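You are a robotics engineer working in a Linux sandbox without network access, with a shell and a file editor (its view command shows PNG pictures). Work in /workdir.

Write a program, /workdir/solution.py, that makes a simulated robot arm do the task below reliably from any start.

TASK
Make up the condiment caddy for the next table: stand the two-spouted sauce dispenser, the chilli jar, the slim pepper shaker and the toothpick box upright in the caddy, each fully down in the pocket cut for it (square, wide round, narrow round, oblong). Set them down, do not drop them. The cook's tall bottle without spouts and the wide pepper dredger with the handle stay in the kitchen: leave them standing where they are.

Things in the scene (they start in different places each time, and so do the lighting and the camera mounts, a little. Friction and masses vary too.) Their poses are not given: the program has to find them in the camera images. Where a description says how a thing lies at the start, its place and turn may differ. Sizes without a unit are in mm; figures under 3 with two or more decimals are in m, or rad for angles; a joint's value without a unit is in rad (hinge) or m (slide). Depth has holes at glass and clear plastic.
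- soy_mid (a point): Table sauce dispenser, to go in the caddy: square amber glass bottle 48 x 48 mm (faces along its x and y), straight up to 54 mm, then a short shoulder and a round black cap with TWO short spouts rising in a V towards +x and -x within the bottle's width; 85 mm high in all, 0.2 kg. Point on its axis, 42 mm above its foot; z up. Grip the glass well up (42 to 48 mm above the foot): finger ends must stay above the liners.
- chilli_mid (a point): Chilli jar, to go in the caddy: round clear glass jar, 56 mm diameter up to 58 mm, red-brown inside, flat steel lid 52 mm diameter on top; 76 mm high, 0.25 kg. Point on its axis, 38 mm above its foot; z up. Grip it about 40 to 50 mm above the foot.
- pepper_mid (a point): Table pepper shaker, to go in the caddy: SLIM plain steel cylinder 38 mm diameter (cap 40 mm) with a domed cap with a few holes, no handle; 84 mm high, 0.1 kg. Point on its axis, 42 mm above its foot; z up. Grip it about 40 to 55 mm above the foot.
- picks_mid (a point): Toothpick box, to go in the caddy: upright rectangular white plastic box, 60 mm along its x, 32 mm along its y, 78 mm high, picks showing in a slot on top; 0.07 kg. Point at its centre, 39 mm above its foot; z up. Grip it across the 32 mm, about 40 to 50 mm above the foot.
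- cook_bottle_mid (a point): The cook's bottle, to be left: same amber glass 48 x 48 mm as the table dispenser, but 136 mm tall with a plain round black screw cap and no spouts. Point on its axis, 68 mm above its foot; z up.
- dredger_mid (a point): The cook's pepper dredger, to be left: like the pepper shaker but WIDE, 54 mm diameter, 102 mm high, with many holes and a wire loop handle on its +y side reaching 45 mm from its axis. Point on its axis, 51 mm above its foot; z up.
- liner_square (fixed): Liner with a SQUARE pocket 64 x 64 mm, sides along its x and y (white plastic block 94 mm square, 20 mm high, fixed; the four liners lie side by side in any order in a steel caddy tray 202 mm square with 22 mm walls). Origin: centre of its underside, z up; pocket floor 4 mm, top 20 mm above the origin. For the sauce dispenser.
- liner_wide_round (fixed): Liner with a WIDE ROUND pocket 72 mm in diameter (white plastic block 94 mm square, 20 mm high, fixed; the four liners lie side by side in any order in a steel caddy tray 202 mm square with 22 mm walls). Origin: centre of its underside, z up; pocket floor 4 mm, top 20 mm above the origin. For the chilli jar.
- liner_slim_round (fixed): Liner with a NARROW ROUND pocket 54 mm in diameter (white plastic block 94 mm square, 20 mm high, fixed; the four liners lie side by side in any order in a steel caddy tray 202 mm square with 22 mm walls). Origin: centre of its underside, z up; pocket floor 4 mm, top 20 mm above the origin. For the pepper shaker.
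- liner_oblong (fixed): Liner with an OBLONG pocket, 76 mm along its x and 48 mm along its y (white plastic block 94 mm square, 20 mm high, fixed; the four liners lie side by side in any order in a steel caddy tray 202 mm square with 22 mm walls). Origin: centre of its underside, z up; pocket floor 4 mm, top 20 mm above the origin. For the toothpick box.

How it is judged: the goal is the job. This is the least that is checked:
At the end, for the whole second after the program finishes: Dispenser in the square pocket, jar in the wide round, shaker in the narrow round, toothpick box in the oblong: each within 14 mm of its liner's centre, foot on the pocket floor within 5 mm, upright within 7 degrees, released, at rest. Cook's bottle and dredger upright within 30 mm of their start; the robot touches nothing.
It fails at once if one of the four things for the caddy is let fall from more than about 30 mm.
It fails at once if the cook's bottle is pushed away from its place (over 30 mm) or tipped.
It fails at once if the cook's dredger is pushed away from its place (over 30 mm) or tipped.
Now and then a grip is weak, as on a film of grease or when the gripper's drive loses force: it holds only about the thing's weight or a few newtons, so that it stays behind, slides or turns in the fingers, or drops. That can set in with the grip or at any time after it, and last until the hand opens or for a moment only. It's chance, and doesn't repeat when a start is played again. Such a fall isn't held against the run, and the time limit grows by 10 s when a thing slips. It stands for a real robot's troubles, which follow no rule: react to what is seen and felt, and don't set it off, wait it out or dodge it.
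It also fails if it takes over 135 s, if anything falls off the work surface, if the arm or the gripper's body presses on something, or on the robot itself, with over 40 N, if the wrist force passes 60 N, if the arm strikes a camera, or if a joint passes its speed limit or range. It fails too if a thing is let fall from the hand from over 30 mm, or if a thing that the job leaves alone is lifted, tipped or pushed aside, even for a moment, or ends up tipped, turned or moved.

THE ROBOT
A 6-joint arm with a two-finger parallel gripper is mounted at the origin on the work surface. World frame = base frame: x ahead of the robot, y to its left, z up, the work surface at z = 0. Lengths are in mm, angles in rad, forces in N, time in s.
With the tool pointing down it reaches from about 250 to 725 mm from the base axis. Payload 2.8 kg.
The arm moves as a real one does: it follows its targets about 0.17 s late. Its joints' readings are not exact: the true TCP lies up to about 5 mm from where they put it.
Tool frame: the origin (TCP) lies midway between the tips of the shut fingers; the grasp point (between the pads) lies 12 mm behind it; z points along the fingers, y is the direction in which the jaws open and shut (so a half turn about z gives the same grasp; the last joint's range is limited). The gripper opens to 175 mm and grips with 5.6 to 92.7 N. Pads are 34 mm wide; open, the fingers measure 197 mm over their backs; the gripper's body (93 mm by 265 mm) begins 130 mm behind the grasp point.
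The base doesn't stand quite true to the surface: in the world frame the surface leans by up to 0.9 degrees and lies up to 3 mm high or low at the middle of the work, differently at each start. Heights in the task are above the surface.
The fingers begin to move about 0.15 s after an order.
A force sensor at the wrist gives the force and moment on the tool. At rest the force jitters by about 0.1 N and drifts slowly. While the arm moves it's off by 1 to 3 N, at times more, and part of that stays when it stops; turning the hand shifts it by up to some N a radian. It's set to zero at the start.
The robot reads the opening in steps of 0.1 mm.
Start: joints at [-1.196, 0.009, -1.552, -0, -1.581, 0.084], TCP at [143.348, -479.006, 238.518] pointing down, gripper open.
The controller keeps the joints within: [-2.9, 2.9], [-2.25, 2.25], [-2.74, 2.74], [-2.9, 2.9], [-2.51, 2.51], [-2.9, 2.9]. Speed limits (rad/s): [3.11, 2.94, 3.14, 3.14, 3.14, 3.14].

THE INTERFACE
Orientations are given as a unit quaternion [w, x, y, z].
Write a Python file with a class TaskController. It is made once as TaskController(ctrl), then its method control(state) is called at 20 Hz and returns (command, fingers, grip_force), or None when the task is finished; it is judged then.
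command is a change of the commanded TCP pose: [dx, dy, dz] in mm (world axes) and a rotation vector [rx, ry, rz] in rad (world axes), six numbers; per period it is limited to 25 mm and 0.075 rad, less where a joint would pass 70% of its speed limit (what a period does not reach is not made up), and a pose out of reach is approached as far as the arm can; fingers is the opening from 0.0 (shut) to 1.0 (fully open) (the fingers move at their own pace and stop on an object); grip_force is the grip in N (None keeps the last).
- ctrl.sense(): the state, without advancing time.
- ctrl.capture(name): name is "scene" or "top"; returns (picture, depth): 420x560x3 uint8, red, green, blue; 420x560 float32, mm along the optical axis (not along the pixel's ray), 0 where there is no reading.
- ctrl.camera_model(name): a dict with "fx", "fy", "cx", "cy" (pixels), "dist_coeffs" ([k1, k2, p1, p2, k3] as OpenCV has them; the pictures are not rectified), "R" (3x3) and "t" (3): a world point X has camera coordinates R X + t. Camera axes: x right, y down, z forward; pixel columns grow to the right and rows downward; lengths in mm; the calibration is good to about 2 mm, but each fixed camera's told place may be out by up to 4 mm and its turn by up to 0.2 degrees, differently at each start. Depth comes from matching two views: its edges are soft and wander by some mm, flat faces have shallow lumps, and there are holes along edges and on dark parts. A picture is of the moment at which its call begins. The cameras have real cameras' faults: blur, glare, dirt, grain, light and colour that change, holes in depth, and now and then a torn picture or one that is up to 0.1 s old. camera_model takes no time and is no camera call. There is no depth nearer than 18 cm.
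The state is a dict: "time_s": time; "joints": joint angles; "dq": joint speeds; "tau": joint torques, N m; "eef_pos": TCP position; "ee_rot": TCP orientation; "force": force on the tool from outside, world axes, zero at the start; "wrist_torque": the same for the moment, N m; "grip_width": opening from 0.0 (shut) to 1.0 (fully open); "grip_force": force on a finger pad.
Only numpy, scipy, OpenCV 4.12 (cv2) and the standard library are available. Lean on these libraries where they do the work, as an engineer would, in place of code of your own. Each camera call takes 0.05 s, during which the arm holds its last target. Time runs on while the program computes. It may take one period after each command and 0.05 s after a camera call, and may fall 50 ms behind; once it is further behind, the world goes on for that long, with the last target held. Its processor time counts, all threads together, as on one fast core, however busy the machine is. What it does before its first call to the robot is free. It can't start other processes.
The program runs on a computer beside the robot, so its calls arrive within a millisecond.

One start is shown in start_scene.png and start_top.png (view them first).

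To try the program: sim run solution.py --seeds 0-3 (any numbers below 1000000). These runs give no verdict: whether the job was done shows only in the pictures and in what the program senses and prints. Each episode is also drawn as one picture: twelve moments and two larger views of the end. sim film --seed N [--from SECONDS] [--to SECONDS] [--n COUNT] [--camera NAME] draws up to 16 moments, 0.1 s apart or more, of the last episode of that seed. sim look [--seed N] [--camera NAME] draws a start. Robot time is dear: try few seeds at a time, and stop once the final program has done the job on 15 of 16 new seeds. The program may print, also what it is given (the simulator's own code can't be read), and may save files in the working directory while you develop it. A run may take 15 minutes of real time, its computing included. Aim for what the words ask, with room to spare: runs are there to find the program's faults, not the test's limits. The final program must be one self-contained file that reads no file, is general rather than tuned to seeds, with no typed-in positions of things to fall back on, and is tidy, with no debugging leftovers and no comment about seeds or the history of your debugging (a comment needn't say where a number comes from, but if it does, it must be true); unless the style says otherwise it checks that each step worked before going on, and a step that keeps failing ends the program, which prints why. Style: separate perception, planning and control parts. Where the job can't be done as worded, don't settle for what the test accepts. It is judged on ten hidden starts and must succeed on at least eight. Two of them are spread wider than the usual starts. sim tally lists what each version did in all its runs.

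View /workdir/start_scene.png

View /workdir/start_top.png

```bash
cd /workdir; ls -la; sim --help; sim run --help; python3 -c "import cv2, scipy, numpy; print(cv2.__version__, scipy.__version__, numpy.__version__)"; nproc; python3 -c "import matplotlib"
```

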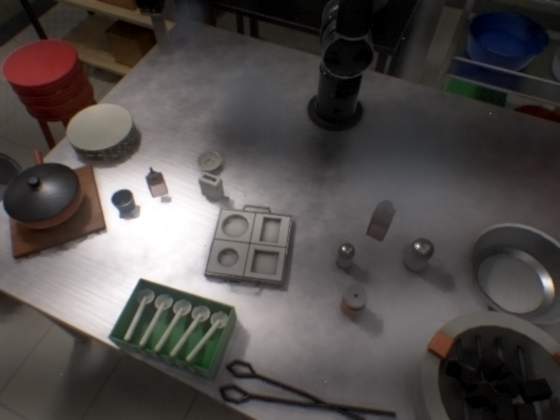

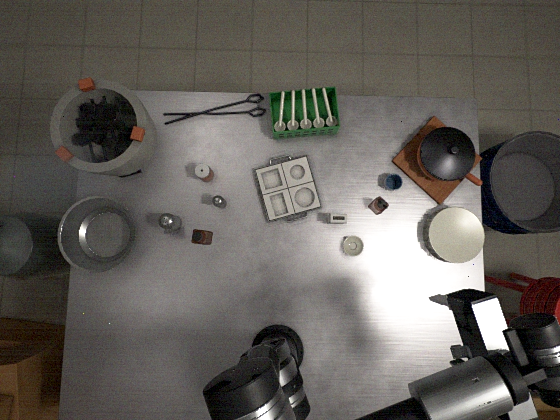

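```text
total 696
drwxr-xr-x  3 agent agent   4096 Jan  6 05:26 .
drwxr-xr-x 23 root  root    4096 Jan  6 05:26 ..
drwxr-xr-x  2 agent agent   4096 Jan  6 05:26 pics
-rw-r--r--  1 agent agent 273537 Jan  1  1970 start_scene.png
-rw-r--r--  1 agent agent 423237 Jan  1  1970 start_top.png
usage: sim [-h] {run,look,film,tally} ...

positional arguments:
  {run,look,film,tally}

options:
  -h, --help            show this help message and exit
usage: sim run [-h] [--seeds SEEDS] [--film] program

positional arguments:
  program

options:
  -h, --help     show this help message and exit
  --seeds SEEDS
  --film
4.12.0 1.16.1 2.3.5
4
Traceback (most recent call last):
  File "<string>", line 1, in <module>
    import matplotlib
ModuleNotFoundError: No module named 'matplotlib'
```

```bash
cd /workdir; sim look --help; sim film --help; mkdir -p data; cat > grab.py <<'E'
import numpy as np, pickle, time, os
class TaskController:
    def __init__(s, ctrl):
        s.c=ctrl
    def control(s, st):
        d={'state':st}
        for n in ('scene','top'):
            d[n+'_m']=s.c.camera_model(n)
            d[n]=[s.c.capture(n) for _ in range(6)]
        k=len(os.listdir('data'))
        pickle.dump(d,open('data/g%02d.pkl'%k,'wb'))
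        print(k,st,d['scene_m'],d['top_m'])
        return None
E
sim run grab.py --seeds 0-3; ls data pics
```

```text
usage: sim look [-h] [--seed SEED] [--camera CAMERA]

options:
  -h, --help       show this help message and exit
  --seed SEED
  --camera CAMERA
usage: sim film [-h] [--seed SEED] [--from START] [--to STOP] [--n N]
                [--camera CAMERA]

options:
  -h, --help       show this help message and exit
  --seed SEED
  --from START
  --to STOP
  --n N
  --camera CAMERA
seed 0: ran (1.9 s)
  peaks (forces smoothed over 0.04 s; joint_speed as a share of its limit): {'wrist_N': 0.03, 'joint_speed': 0.0}
  printed:
    3 {'time_s': 0.0, 'joints': array([-1.19640678e+00,  8.91526373e-03, -1.55232916e+00,  1.16575696e-04,
           -1.58090841e+00,  8.35778018e-02]), 'dq': array([ 0.00069487, -0.00048816, -0.00074051, -0.00080317, -0.00151223,
           -0.00031451]), 'tau': array([-6.42788754e-02, -2.53951523e+01,  3.14973044e+01, -1.61757404e+00,
            5.26227647e-02,  2.31669699e-02]), 'eef_pos': array([ 143.36060796, -478.91882455,  238.24111389]), 'ee_rot': array([-1.97419513e-04,  8.02100672e-01, -5.97188773e-01, -2.07054115e-04]), 'force': array([0., 0., 0.]), 'wrist_torque': array([-8.53928778e-05, -1.20150507e-03,  7.26802913e-04]), 'grip_force': 0.0, 'grip_width': 0.9997484851949239} {'fx': 426.06666666666666, 'fy': 426.06666666666666, 'cx': 277.98333333333335, 'cy': 206.81666666666666, 'dist_coeffs': array([0.0041, 0.    , 0.    , 0.    , 0.    ]), 'R': array([[-0.4003871 ,  0.9162533 ,  0.01304072],
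           [ 0.7618356 ,  0.34075003, -0.55090465],
           [-0.50921183, -0.21064023, -0.8344663 ]]), 't': array([ 200.50983143, -321.88113101, 1434.4152754 ])} {'fx': 334.16249999999997, 'fy': 334.16249999999997, 'cx': 284.925, 'cy': 211.51250000000002, 'dist_coeffs': array([0., 0., 0., 0., 0.]), 'R': array([[ 0.01251296, -0.99988263, -0.0088401 ],
           [-0.99620132, -0.01170399, -0.08628988],
           [ 0.08617629,  0.00988627, -0.99623085]]), 't': array([ -13.87046658,  486.79152772, 1186.59627195])}
seed 1: ran (1.9 s)
  peaks (forces smoothed over 0.04 s; joint_speed as a share of its limit): {'wrist_N': 0.03, 'joint_speed': 0.0}
  printed:
    2 {'time_s': 0.0, 'joints': array([-1.19640296e+00,  8.92742767e-03, -1.55234121e+00,  9.95864811e-05,
           -1.58090285e+00,  8.36051881e-02]), 'dq': array([-3.59855962e-04,  3.04326007e-04, -5.91499113e-04,  9.31227864e-05,
            1.58188057e-03,  1.10571768e-03]), 'tau': array([  0.35129138, -25.63103563,  31.50499258,  -1.51954527,
             0.09460539,   0.0539842 ]), 'eef_pos': array([ 143.35482942, -478.91781218,  238.22994107]), 'ee_rot': array([-1.95132526e-04,  8.02093584e-01, -5.97198289e-01, -2.19468702e-04]), 'force': array([0., 0., 0.]), 'wrist_torque': array([0.01392613, 0.00928355, 0.00524752]), 'grip_force': 0.0, 'grip_width': 0.9997484851949239} {'fx': 426.06666666666666, 'fy': 426.06666666666666, 'cx': 277.98333333333335, 'cy': 206.81666666666666, 'dist_coeffs': array([0.0041, 0.    , 0.    , 0.    , 0.    ]), 'R': array([[-0.43128777,  0.90218879, -0.00680041],
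           [ 0.75955069,  0.35901179, -0.54239587],
           [-0.48690205, -0.23909396, -0.84009551]]), 't': array([ 227.96054142, -344.64678558, 1420.02372742])} {'fx': 334.16249999999997, 'fy': 334.16249999999997, 'cx': 284.925, 'cy': 211.51250000000002, 'dist_coeffs': array([0., 0., 0., 0., 0.]), 'R': array([[ 0.01455703, -0.99952177,  0.02728228],
           [-0.99692296, -0.01661021, -0.07660754],
           [ 0.07702406, -0.02608315, -0.996688  ]]), 't': array([ -27.48983127,  490.67804038, 1171.41074055])}
seed 2: ran (1.9 s)
  peaks (forces smoothed over 0.04 s; joint_speed as a share of its limit): {'wrist_N': 0.03, 'joint_speed': 0.0}
  printed:
    0 {'time_s': 0.0, 'joints': array([-1.19638088e+00,  8.92428886e-03, -1.55233014e+00,  1.16914828e-04,
           -1.58091724e+00,  8.36131859e-02]), 'dq': array([-0.00043965, -0.00081202,  0.00223767,  0.00078885, -0.00054035,
           -0.00133386]), 'tau': array([ -0.15926796, -25.4872357 ,  31.49507613,  -1.2989729 ,
             0.05964459,  -0.04168172]), 'eef_pos': array([ 143.37151115, -478.91092176,  238.23611799]), 'ee_rot': array([-2.02532568e-04,  8.02097837e-01, -5.97192576e-01, -2.14970663e-04]), 'force': array([0., 0., 0.]), 'wrist_torque': array([-0.00021378,  0.00202316,  0.00152565]), 'grip_force': 0.0, 'grip_width': 0.9997484851949239} {'fx': 426.06666666666666, 'fy': 426.06666666666666, 'cx': 277.98333333333335, 'cy': 206.81666666666666, 'dist_coeffs': array([0.0041, 0.    , 0.    , 0.    , 0.    ]), 'R': array([[-0.44214289,  0.89673669,  0.01931264],
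           [ 0.75167413,  0.38219474, -0.53750645],
           [-0.48938294, -0.22313784, -0.84303846]]), 't': array([ 209.33711796, -322.86890029, 1411.77360419])} {'fx': 334.16249999999997, 'fy': 334.16249999999997, 'cx': 284.925, 'cy': 211.51250000000002, 'dist_coeffs': array([0., 0., 0., 0., 0.]), 'R': array([[ 2.75531207e-03, -9.99171712e-01, -4.05992354e-02],
           [-9.96446603e-01,  6.74474698e-04, -8.42241818e-02],
           [ 8.41818031e-02,  4.06870341e-02, -9.95619400e-01]]), 't': array([  17.82905548,  477.23712101, 1166.99547688])}
seed 3: ran (1.9 s)
  peaks (forces smoothed over 0.04 s; joint_speed as a share of its limit): {'wrist_N': 0.05, 'joint_speed': 0.0}
  printed:
    1 {'time_s': 0.0, 'joints': array([-1.19638822e+00,  8.92896812e-03, -1.55300318e+00,  1.19971880e-04,
           -1.58088542e+00,  8.35993947e-02]), 'dq': array([-0.00066496,  0.0009121 , -0.00016962,  0.00059231,  0.0003529 ,
           -0.00071403]), 'tau': array([-3.83472731e-01, -2.59661895e+01,  2.56658811e+01, -1.27804828e+00,
            3.77244342e-02, -8.28337781e-03]), 'eef_pos': array([ 143.27477167, -478.67132066,  237.90053176]), 'ee_rot': array([-3.74389765e-04,  8.02099644e-01, -5.97189905e-01, -4.88395667e-04]), 'force': array([0., 0., 0.]), 'wrist_torque': array([-0.01096327,  0.00171715,  0.00835757]), 'grip_force': 0.0, 'grip_width': 0.9997484851949239} {'fx': 426.06666666666666, 'fy': 426.06666666666666, 'cx': 277.98333333333335, 'cy': 206.81666666666666, 'dist_coeffs': array([0.0041, 0.    , 0.    , 0.    , 0.    ]), 'R': array([[-0.44696279,  0.89453644, -0.0053683 ],
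           [ 0.75060556,  0.37176839, -0.5462413 ],
           [-0.48663699, -0.24817901, -0.83761066]]), 't': array([ 236.70459831, -313.10959646, 1416.39617021])} {'fx': 334.16249999999997, 'fy': 334.16249999999997, 'cx': 284.925, 'cy': 211.51250000000002, 'dist_coeffs': array([0., 0., 0., 0., 0.]), 'R': array([[ 0.01498739, -0.9998316 , -0.01059008],
           [-0.99803566, -0.01431446, -0.06099119],
           [ 0.06082933,  0.01148338, -0.99808212]]), 't': array([ -19.23352706,  465.27175422, 1207.67752098])}
4 run
data:
g00.pkl
g01.pkl
g02.pkl
g03.pkl

pics:
```

```bash
cd /workdir; cat > v1.py <<'E'
import pickle,numpy as np,cv2,sys
def cloud(D,m):
    v,u=np.mgrid[:420,:560]
    K=np.array([[m['fx'],0,m['cx']],[0,m['fy'],m['cy']],[0,0,1]])
    n=cv2.undistortPoints(np.stack([u,v],-1).reshape(-1,1,2).astype(float),K,m['dist_coeffs']).reshape(420,560,2)
    P=np.dstack([n*D[...,None],D])
    return (P-m['t'])@m['R']
for k in range(4):
    d=pickle.load(open('data/g%02d.pkl'%k,'rb'))
    rows=[]
    for n,(x0,x1,y0,y1) in (('top',(130,430,110,290)),('scene',(130,460,140,338))):
        I=np.mean([c[0] for c in d[n]],0); Ds=np.array([c[1] for c in d[n]])
        cnt=(Ds>0).sum(0); D=Ds.sum(0)/np.maximum(cnt,1)
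        Z=cloud(D,d[n+'_m'])[...,2]
        zc=cv2.applyColorMap(np.clip((Z+10)*2,0,255).astype(np.uint8),cv2.COLORMAP_TURBO); zc[cnt==0]=0
        a=cv2.resize(I[y0:y1,x0:x1,::-1].astype(np.uint8),(1000,600),interpolation=cv2.INTER_CUBIC)
        b=cv2.resize(zc[y0:y1,x0:x1],(1000,600),interpolation=cv2.INTER_NEAREST)
        rows.append(np.hstack([a,b]))
    cv2.imwrite('pics/a%d.png'%k,np.vstack(rows))
E
python3 v1.py
```

View /workdir/pics/a0.png

View /workdir/pics/a1.png

View /workdir/pics/a2.png

View /workdir/pics/a3.png

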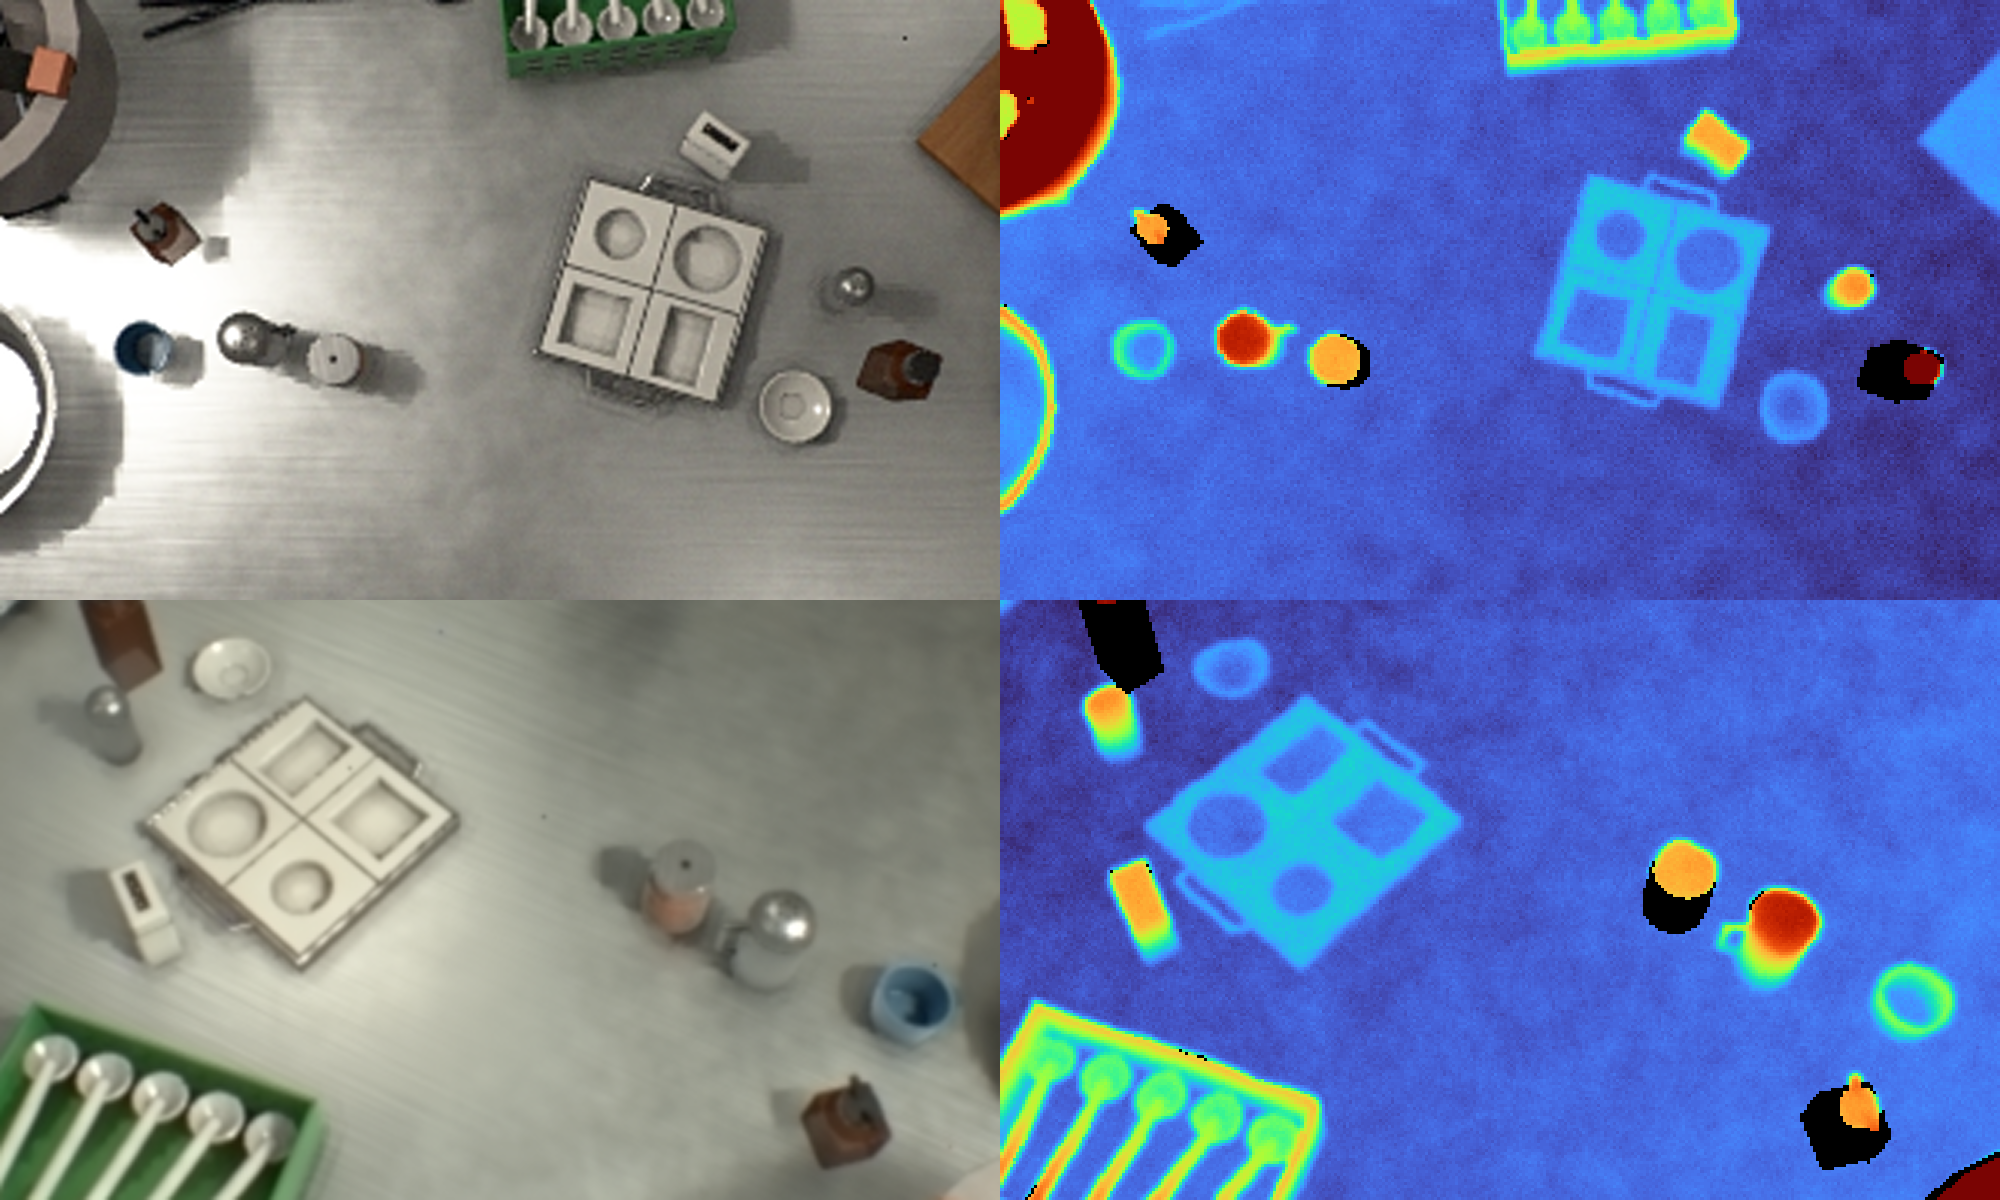

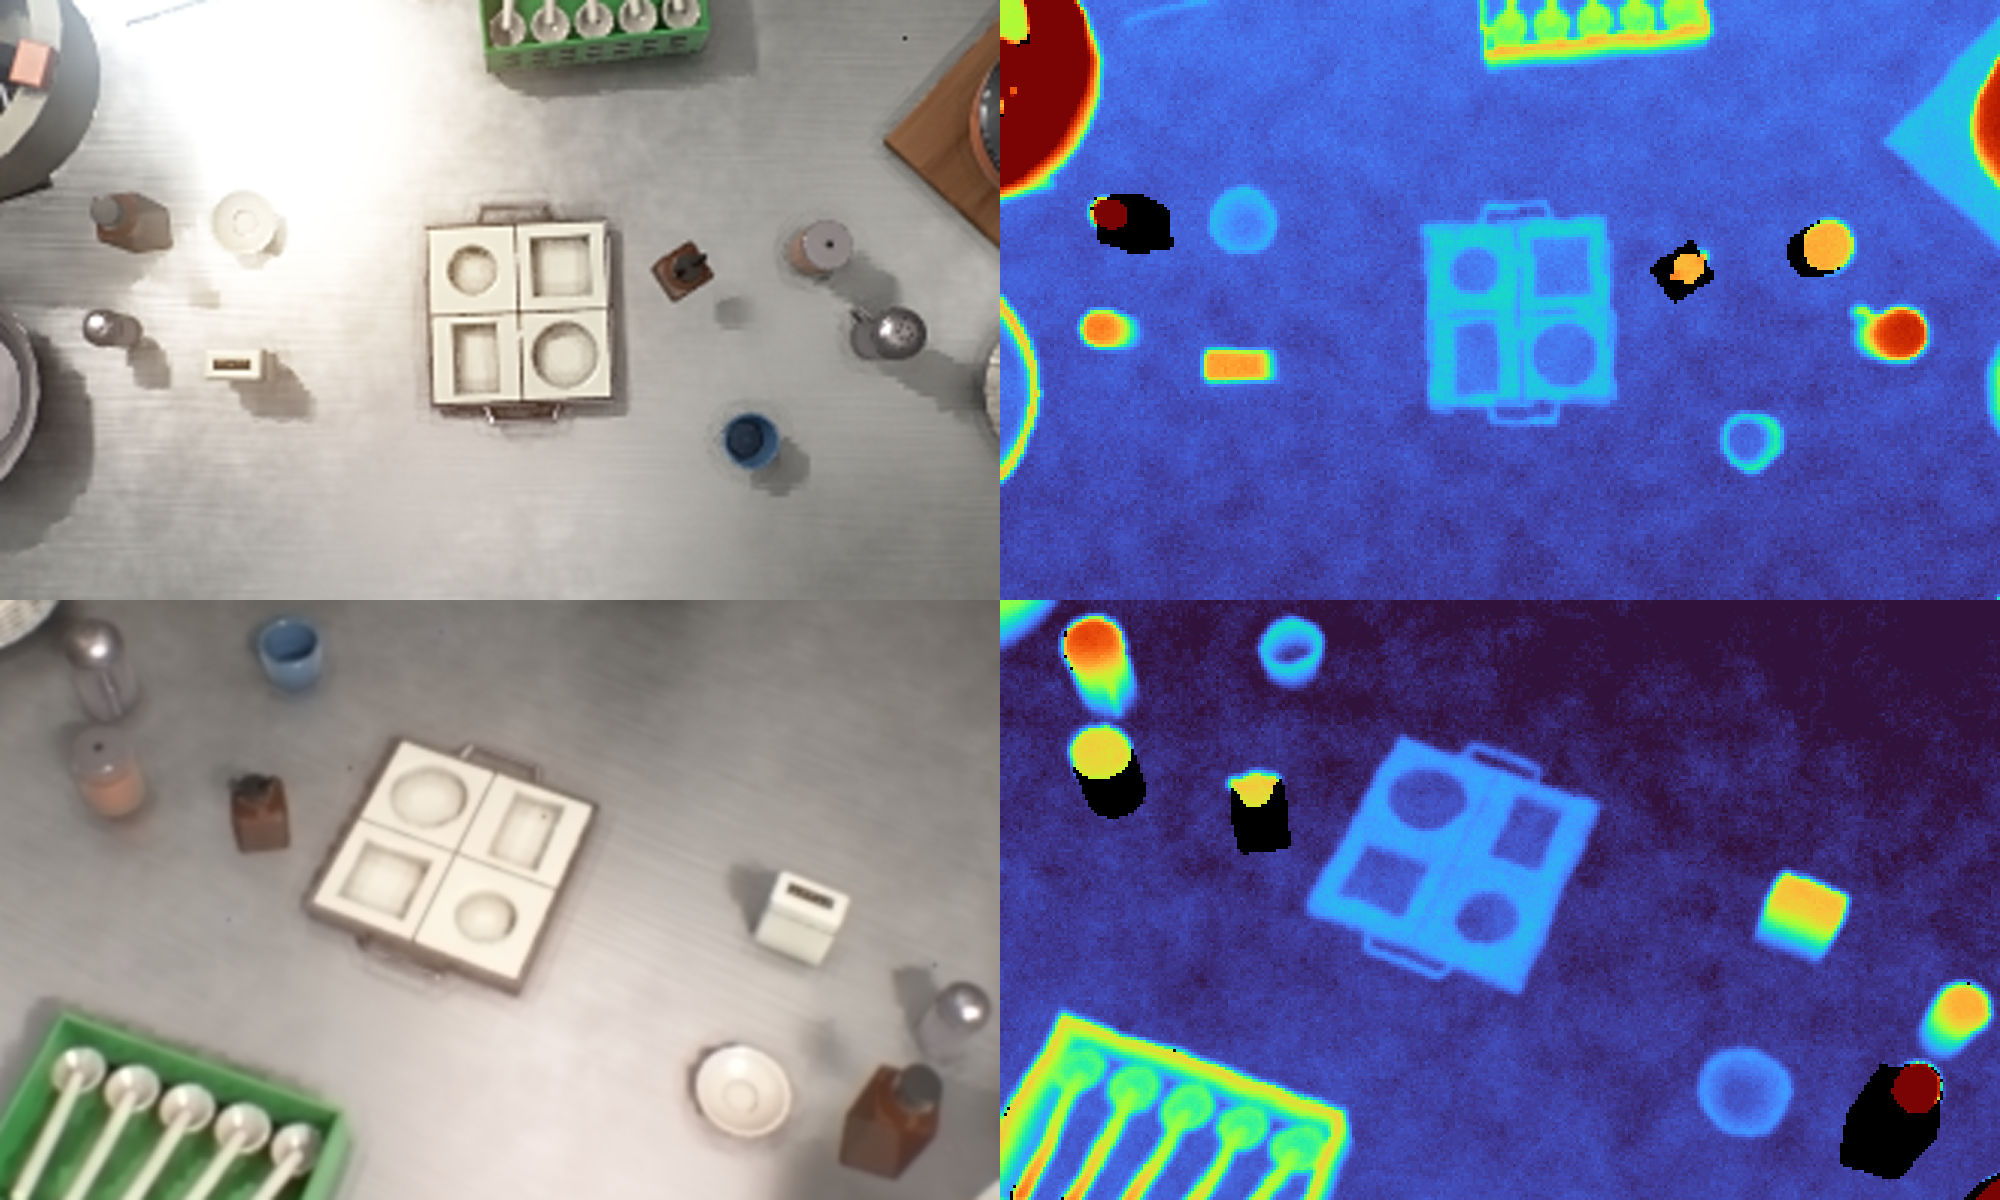

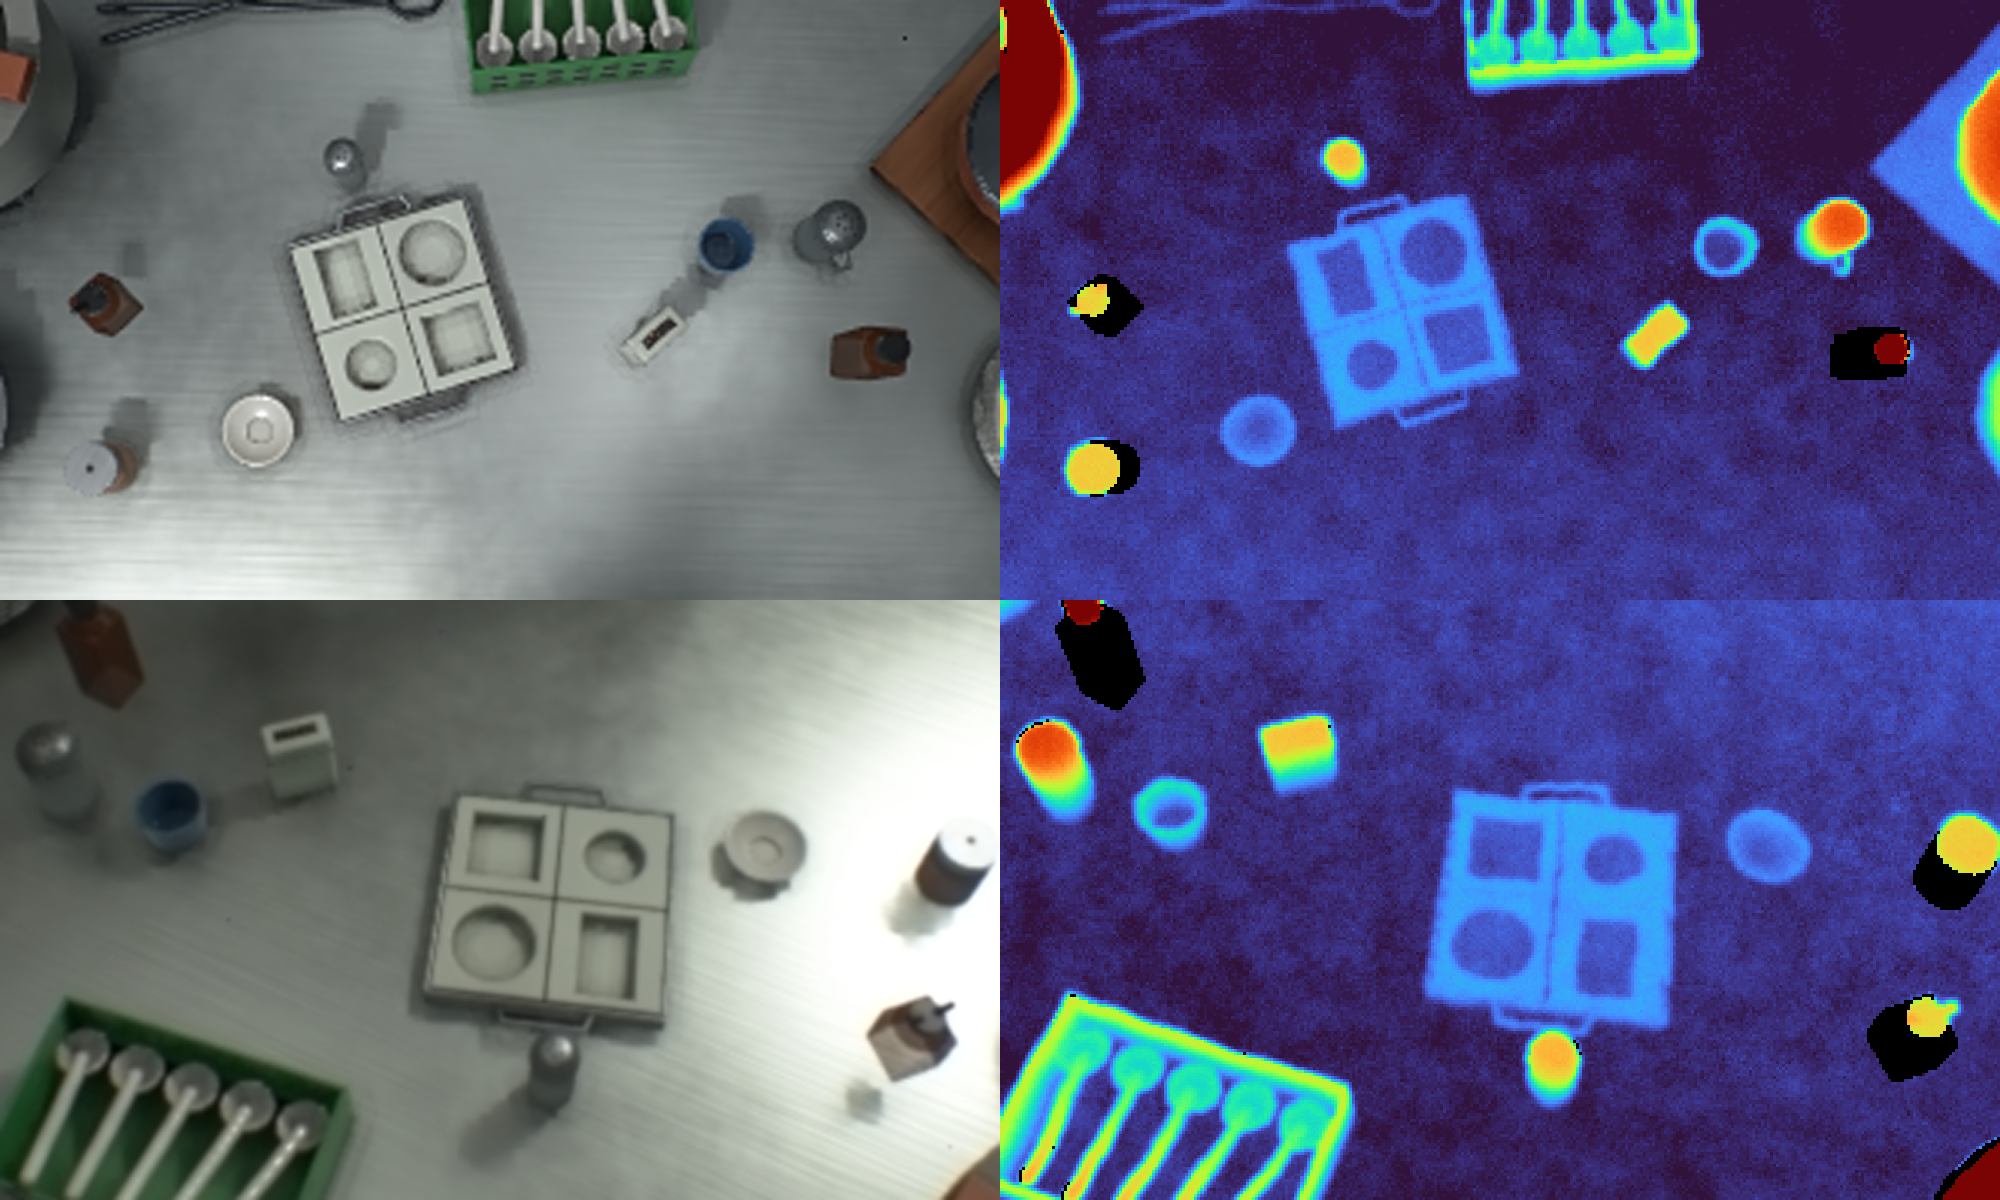

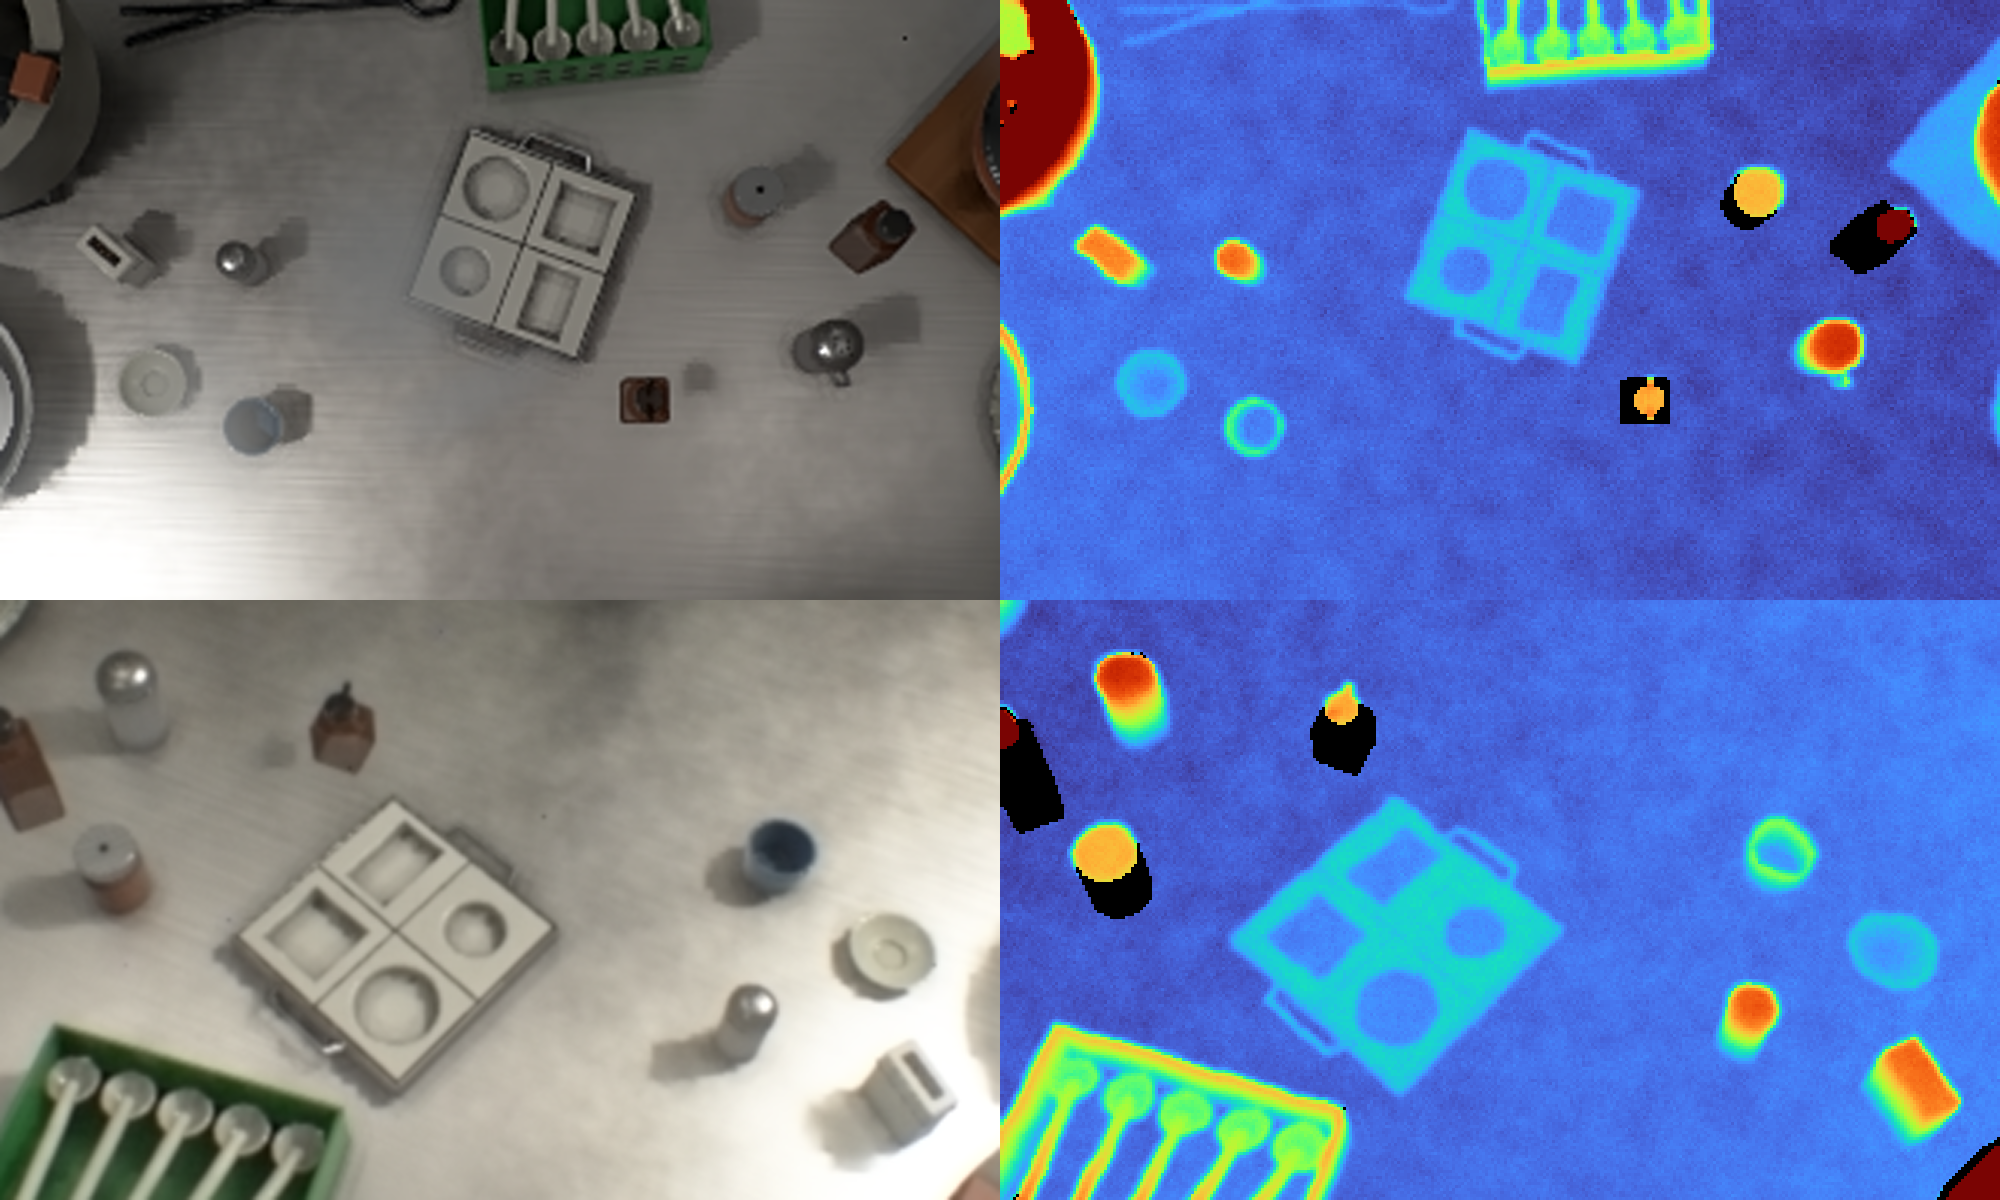

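```bash
cd /workdir; cat > v2.py <<'E'
import pickle,numpy as np,cv2
from v1 import cloud
for k in range(4):
    d=pickle.load(open('data/g%02d.pkl'%k,'rb'))
    for n in ('top','scene'):
        Ds=np.array([c[1] for c in d[n]]); m=d[n+'_m']
        P=cloud(np.median(Ds,0),m); ok=(Ds>0).all(0)&(abs(P[...,2])<20)&(P[...,0]>150)&(P[...,0]<750)&(abs(P[...,1])<500)
        Q=P[ok]; A=np.c_[Q[:,0]-500,Q[:,1],np.ones(len(Q))]; w=np.ones(len(Q),bool)
        for t in (8,5,3,3):
            c=np.linalg.lstsq(A[w],Q[w,2],rcond=None)[0]; r=Q[:,2]-A@c; w=abs(r)<t
        print(k,n,(-m['R'].T@m['t']).round(),'plane',np.degrees(c[:2]).round(2),c[2].round(1),'res',r[w].std().round(2),'temporal',Ds[:,ok].std(0).mean().round(2), [round(float((D-np.median(Ds,0))[ok].mean()),2) for D in Ds])
d=pickle.load(open('data/g01.pkl','rb'))
rows=[]
for n,(x0,x1,y0,y1) in (('top',(250,410,160,240)),('scene',(140,300,170,250))):
  r=[]
  for I,D in d[n][:3]:
    Z=cloud(D,d[n+'_m'])[...,2]
    zc=cv2.applyColorMap(np.clip((Z+15)*2,0,255).astype(np.uint8),cv2.COLORMAP_TURBO); zc[D==0]=0
    r.append(cv2.resize(zc[y0:y1,x0:x1],None,fx=5,fy=5,interpolation=cv2.INTER_NEAREST))
  rows.append(np.vstack(r))
cv2.imwrite('pics/b.png',np.hstack(rows))
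E
python3 v2.py
cat > ex1.py <<'E'
import numpy as np, pickle
from scipy.spatial.transform import Rotation as Ro
def rot(q): return Ro.from_quat(np.r_[q[1:],q[0]])
def down(y): return Ro.from_euler('z',y)*Ro.from_euler('x',np.pi)
class TaskController:
    def __init__(s, ctrl):
        s.c=ctrl; s.g=s.run(); s.log=[]; s.shots=[]
    def control(s, st):
        s.st=st
        r=next(s.g,None)
        s.log.append((st,s.p.copy(),r))
        return r
    def go(s,p,y,f,T):
        n=int(T*20); p0=s.p.copy(); dr=(down(y)*s.R.inv()).as_rotvec(); a0=0
        for i in range(1,n+1):
            u=i/n; a=u*u*(3-2*u); d=(np.array(p)-p0)*(a-a0); s.p=s.p+d
            yield np.r_[d,dr*(a-a0)],f,20
            a0=a
        s.R=down(y)
        for i in range(20): yield np.zeros(6),f,20
    def shot(s):
        d={'state':s.c.sense()}
        for n in ('scene','top'):
            d[n+'_m']=s.c.camera_model(n); d[n]=[s.c.capture(n) for _ in range(4)]
        s.shots.append(d)
    def run(s):
        s.p=s.st['eef_pos'].copy(); s.R=rot(s.st['ee_rot'])
        yield from s.go([450,-200,240],0,0.5,2.5)
        yield from s.go([500,0,200],0.3,0.4,1.5)
        yield from s.go([500,0,60],0.3,0.4,1.5); s.shot()
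        yield from s.go([500,0,60],0.3,0.,.1); s.shot()
        yield from s.go([500,0,60],0.3+1.57,0.4,2); s.shot()
        pickle.dump((s.log,s.shots),open('data/ex1.pkl','wb'))
E
sim run ex1.py --seeds 1; ls pics
```

View /workdir/pics/b.png

```text
0 top [ 377.  -30. 1203.] plane [0.13 0.64] 1.9 res 1.26 temporal 2.13 [-0.07, 0.02, -0.03, 0.05, 0.01, -0.0]
0 scene [1026.  251. 1013.] plane [0.01 0.72] 2.9 res 1.31 temporal 2.51 [0.03, -0.05, -0.02, -0.07, -0.0, 0.08]
1 top [ 391.  -26. 1234.] plane [0.78 0.05] 2.1 res 1.3 temporal 2.21 [0.02, 0.02, -0.05, 0.04, -0.03, 0.0]
1 scene [1030.  256. 1017.] plane [0.85 0.19] -5.0 res 1.3 temporal 2.57 [-0.03, -0.07, 0.03, -0.01, 0.07, 0.02]
2 top [ 399.   11. 1206.] plane [-0.71  0.13] -5.9 res 1.27 temporal 2.15 [0.02, 0.01, -0.02, 0.02, -0.05, 0.01]
2 scene [1052.  258. 1008.] plane [-0.63 -0.02] -5.0 res 1.31 temporal 2.6 [-0.01, -0.08, -0.0, 0.03, 0.01, 0.03]
3 top [ 383.  -20. 1224.] plane [-0.16  0.44] 3.4 res 1.3 temporal 2.17 [-0.02, 0.02, -0.02, -0.0, -0.03, 0.01]
3 scene [1056.  228. 1017.] plane [-0.08  0.63] 5.4 res 1.3 temporal 2.61 [-0.04, 0.06, 0.03, -0.03, -0.07, 0.01]
seed 1: ran (15.1 s)
  peaks (forces smoothed over 0.04 s; joint_speed as a share of its limit): {'wrist_N': 1.01, 'joint_speed': 0.37}
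seed 1 drawn, picture: /workdir/pics/film_5_1.png
1 run
a0.png
a1.png
a2.png
a3.png
b.png
film_5_1.png
```

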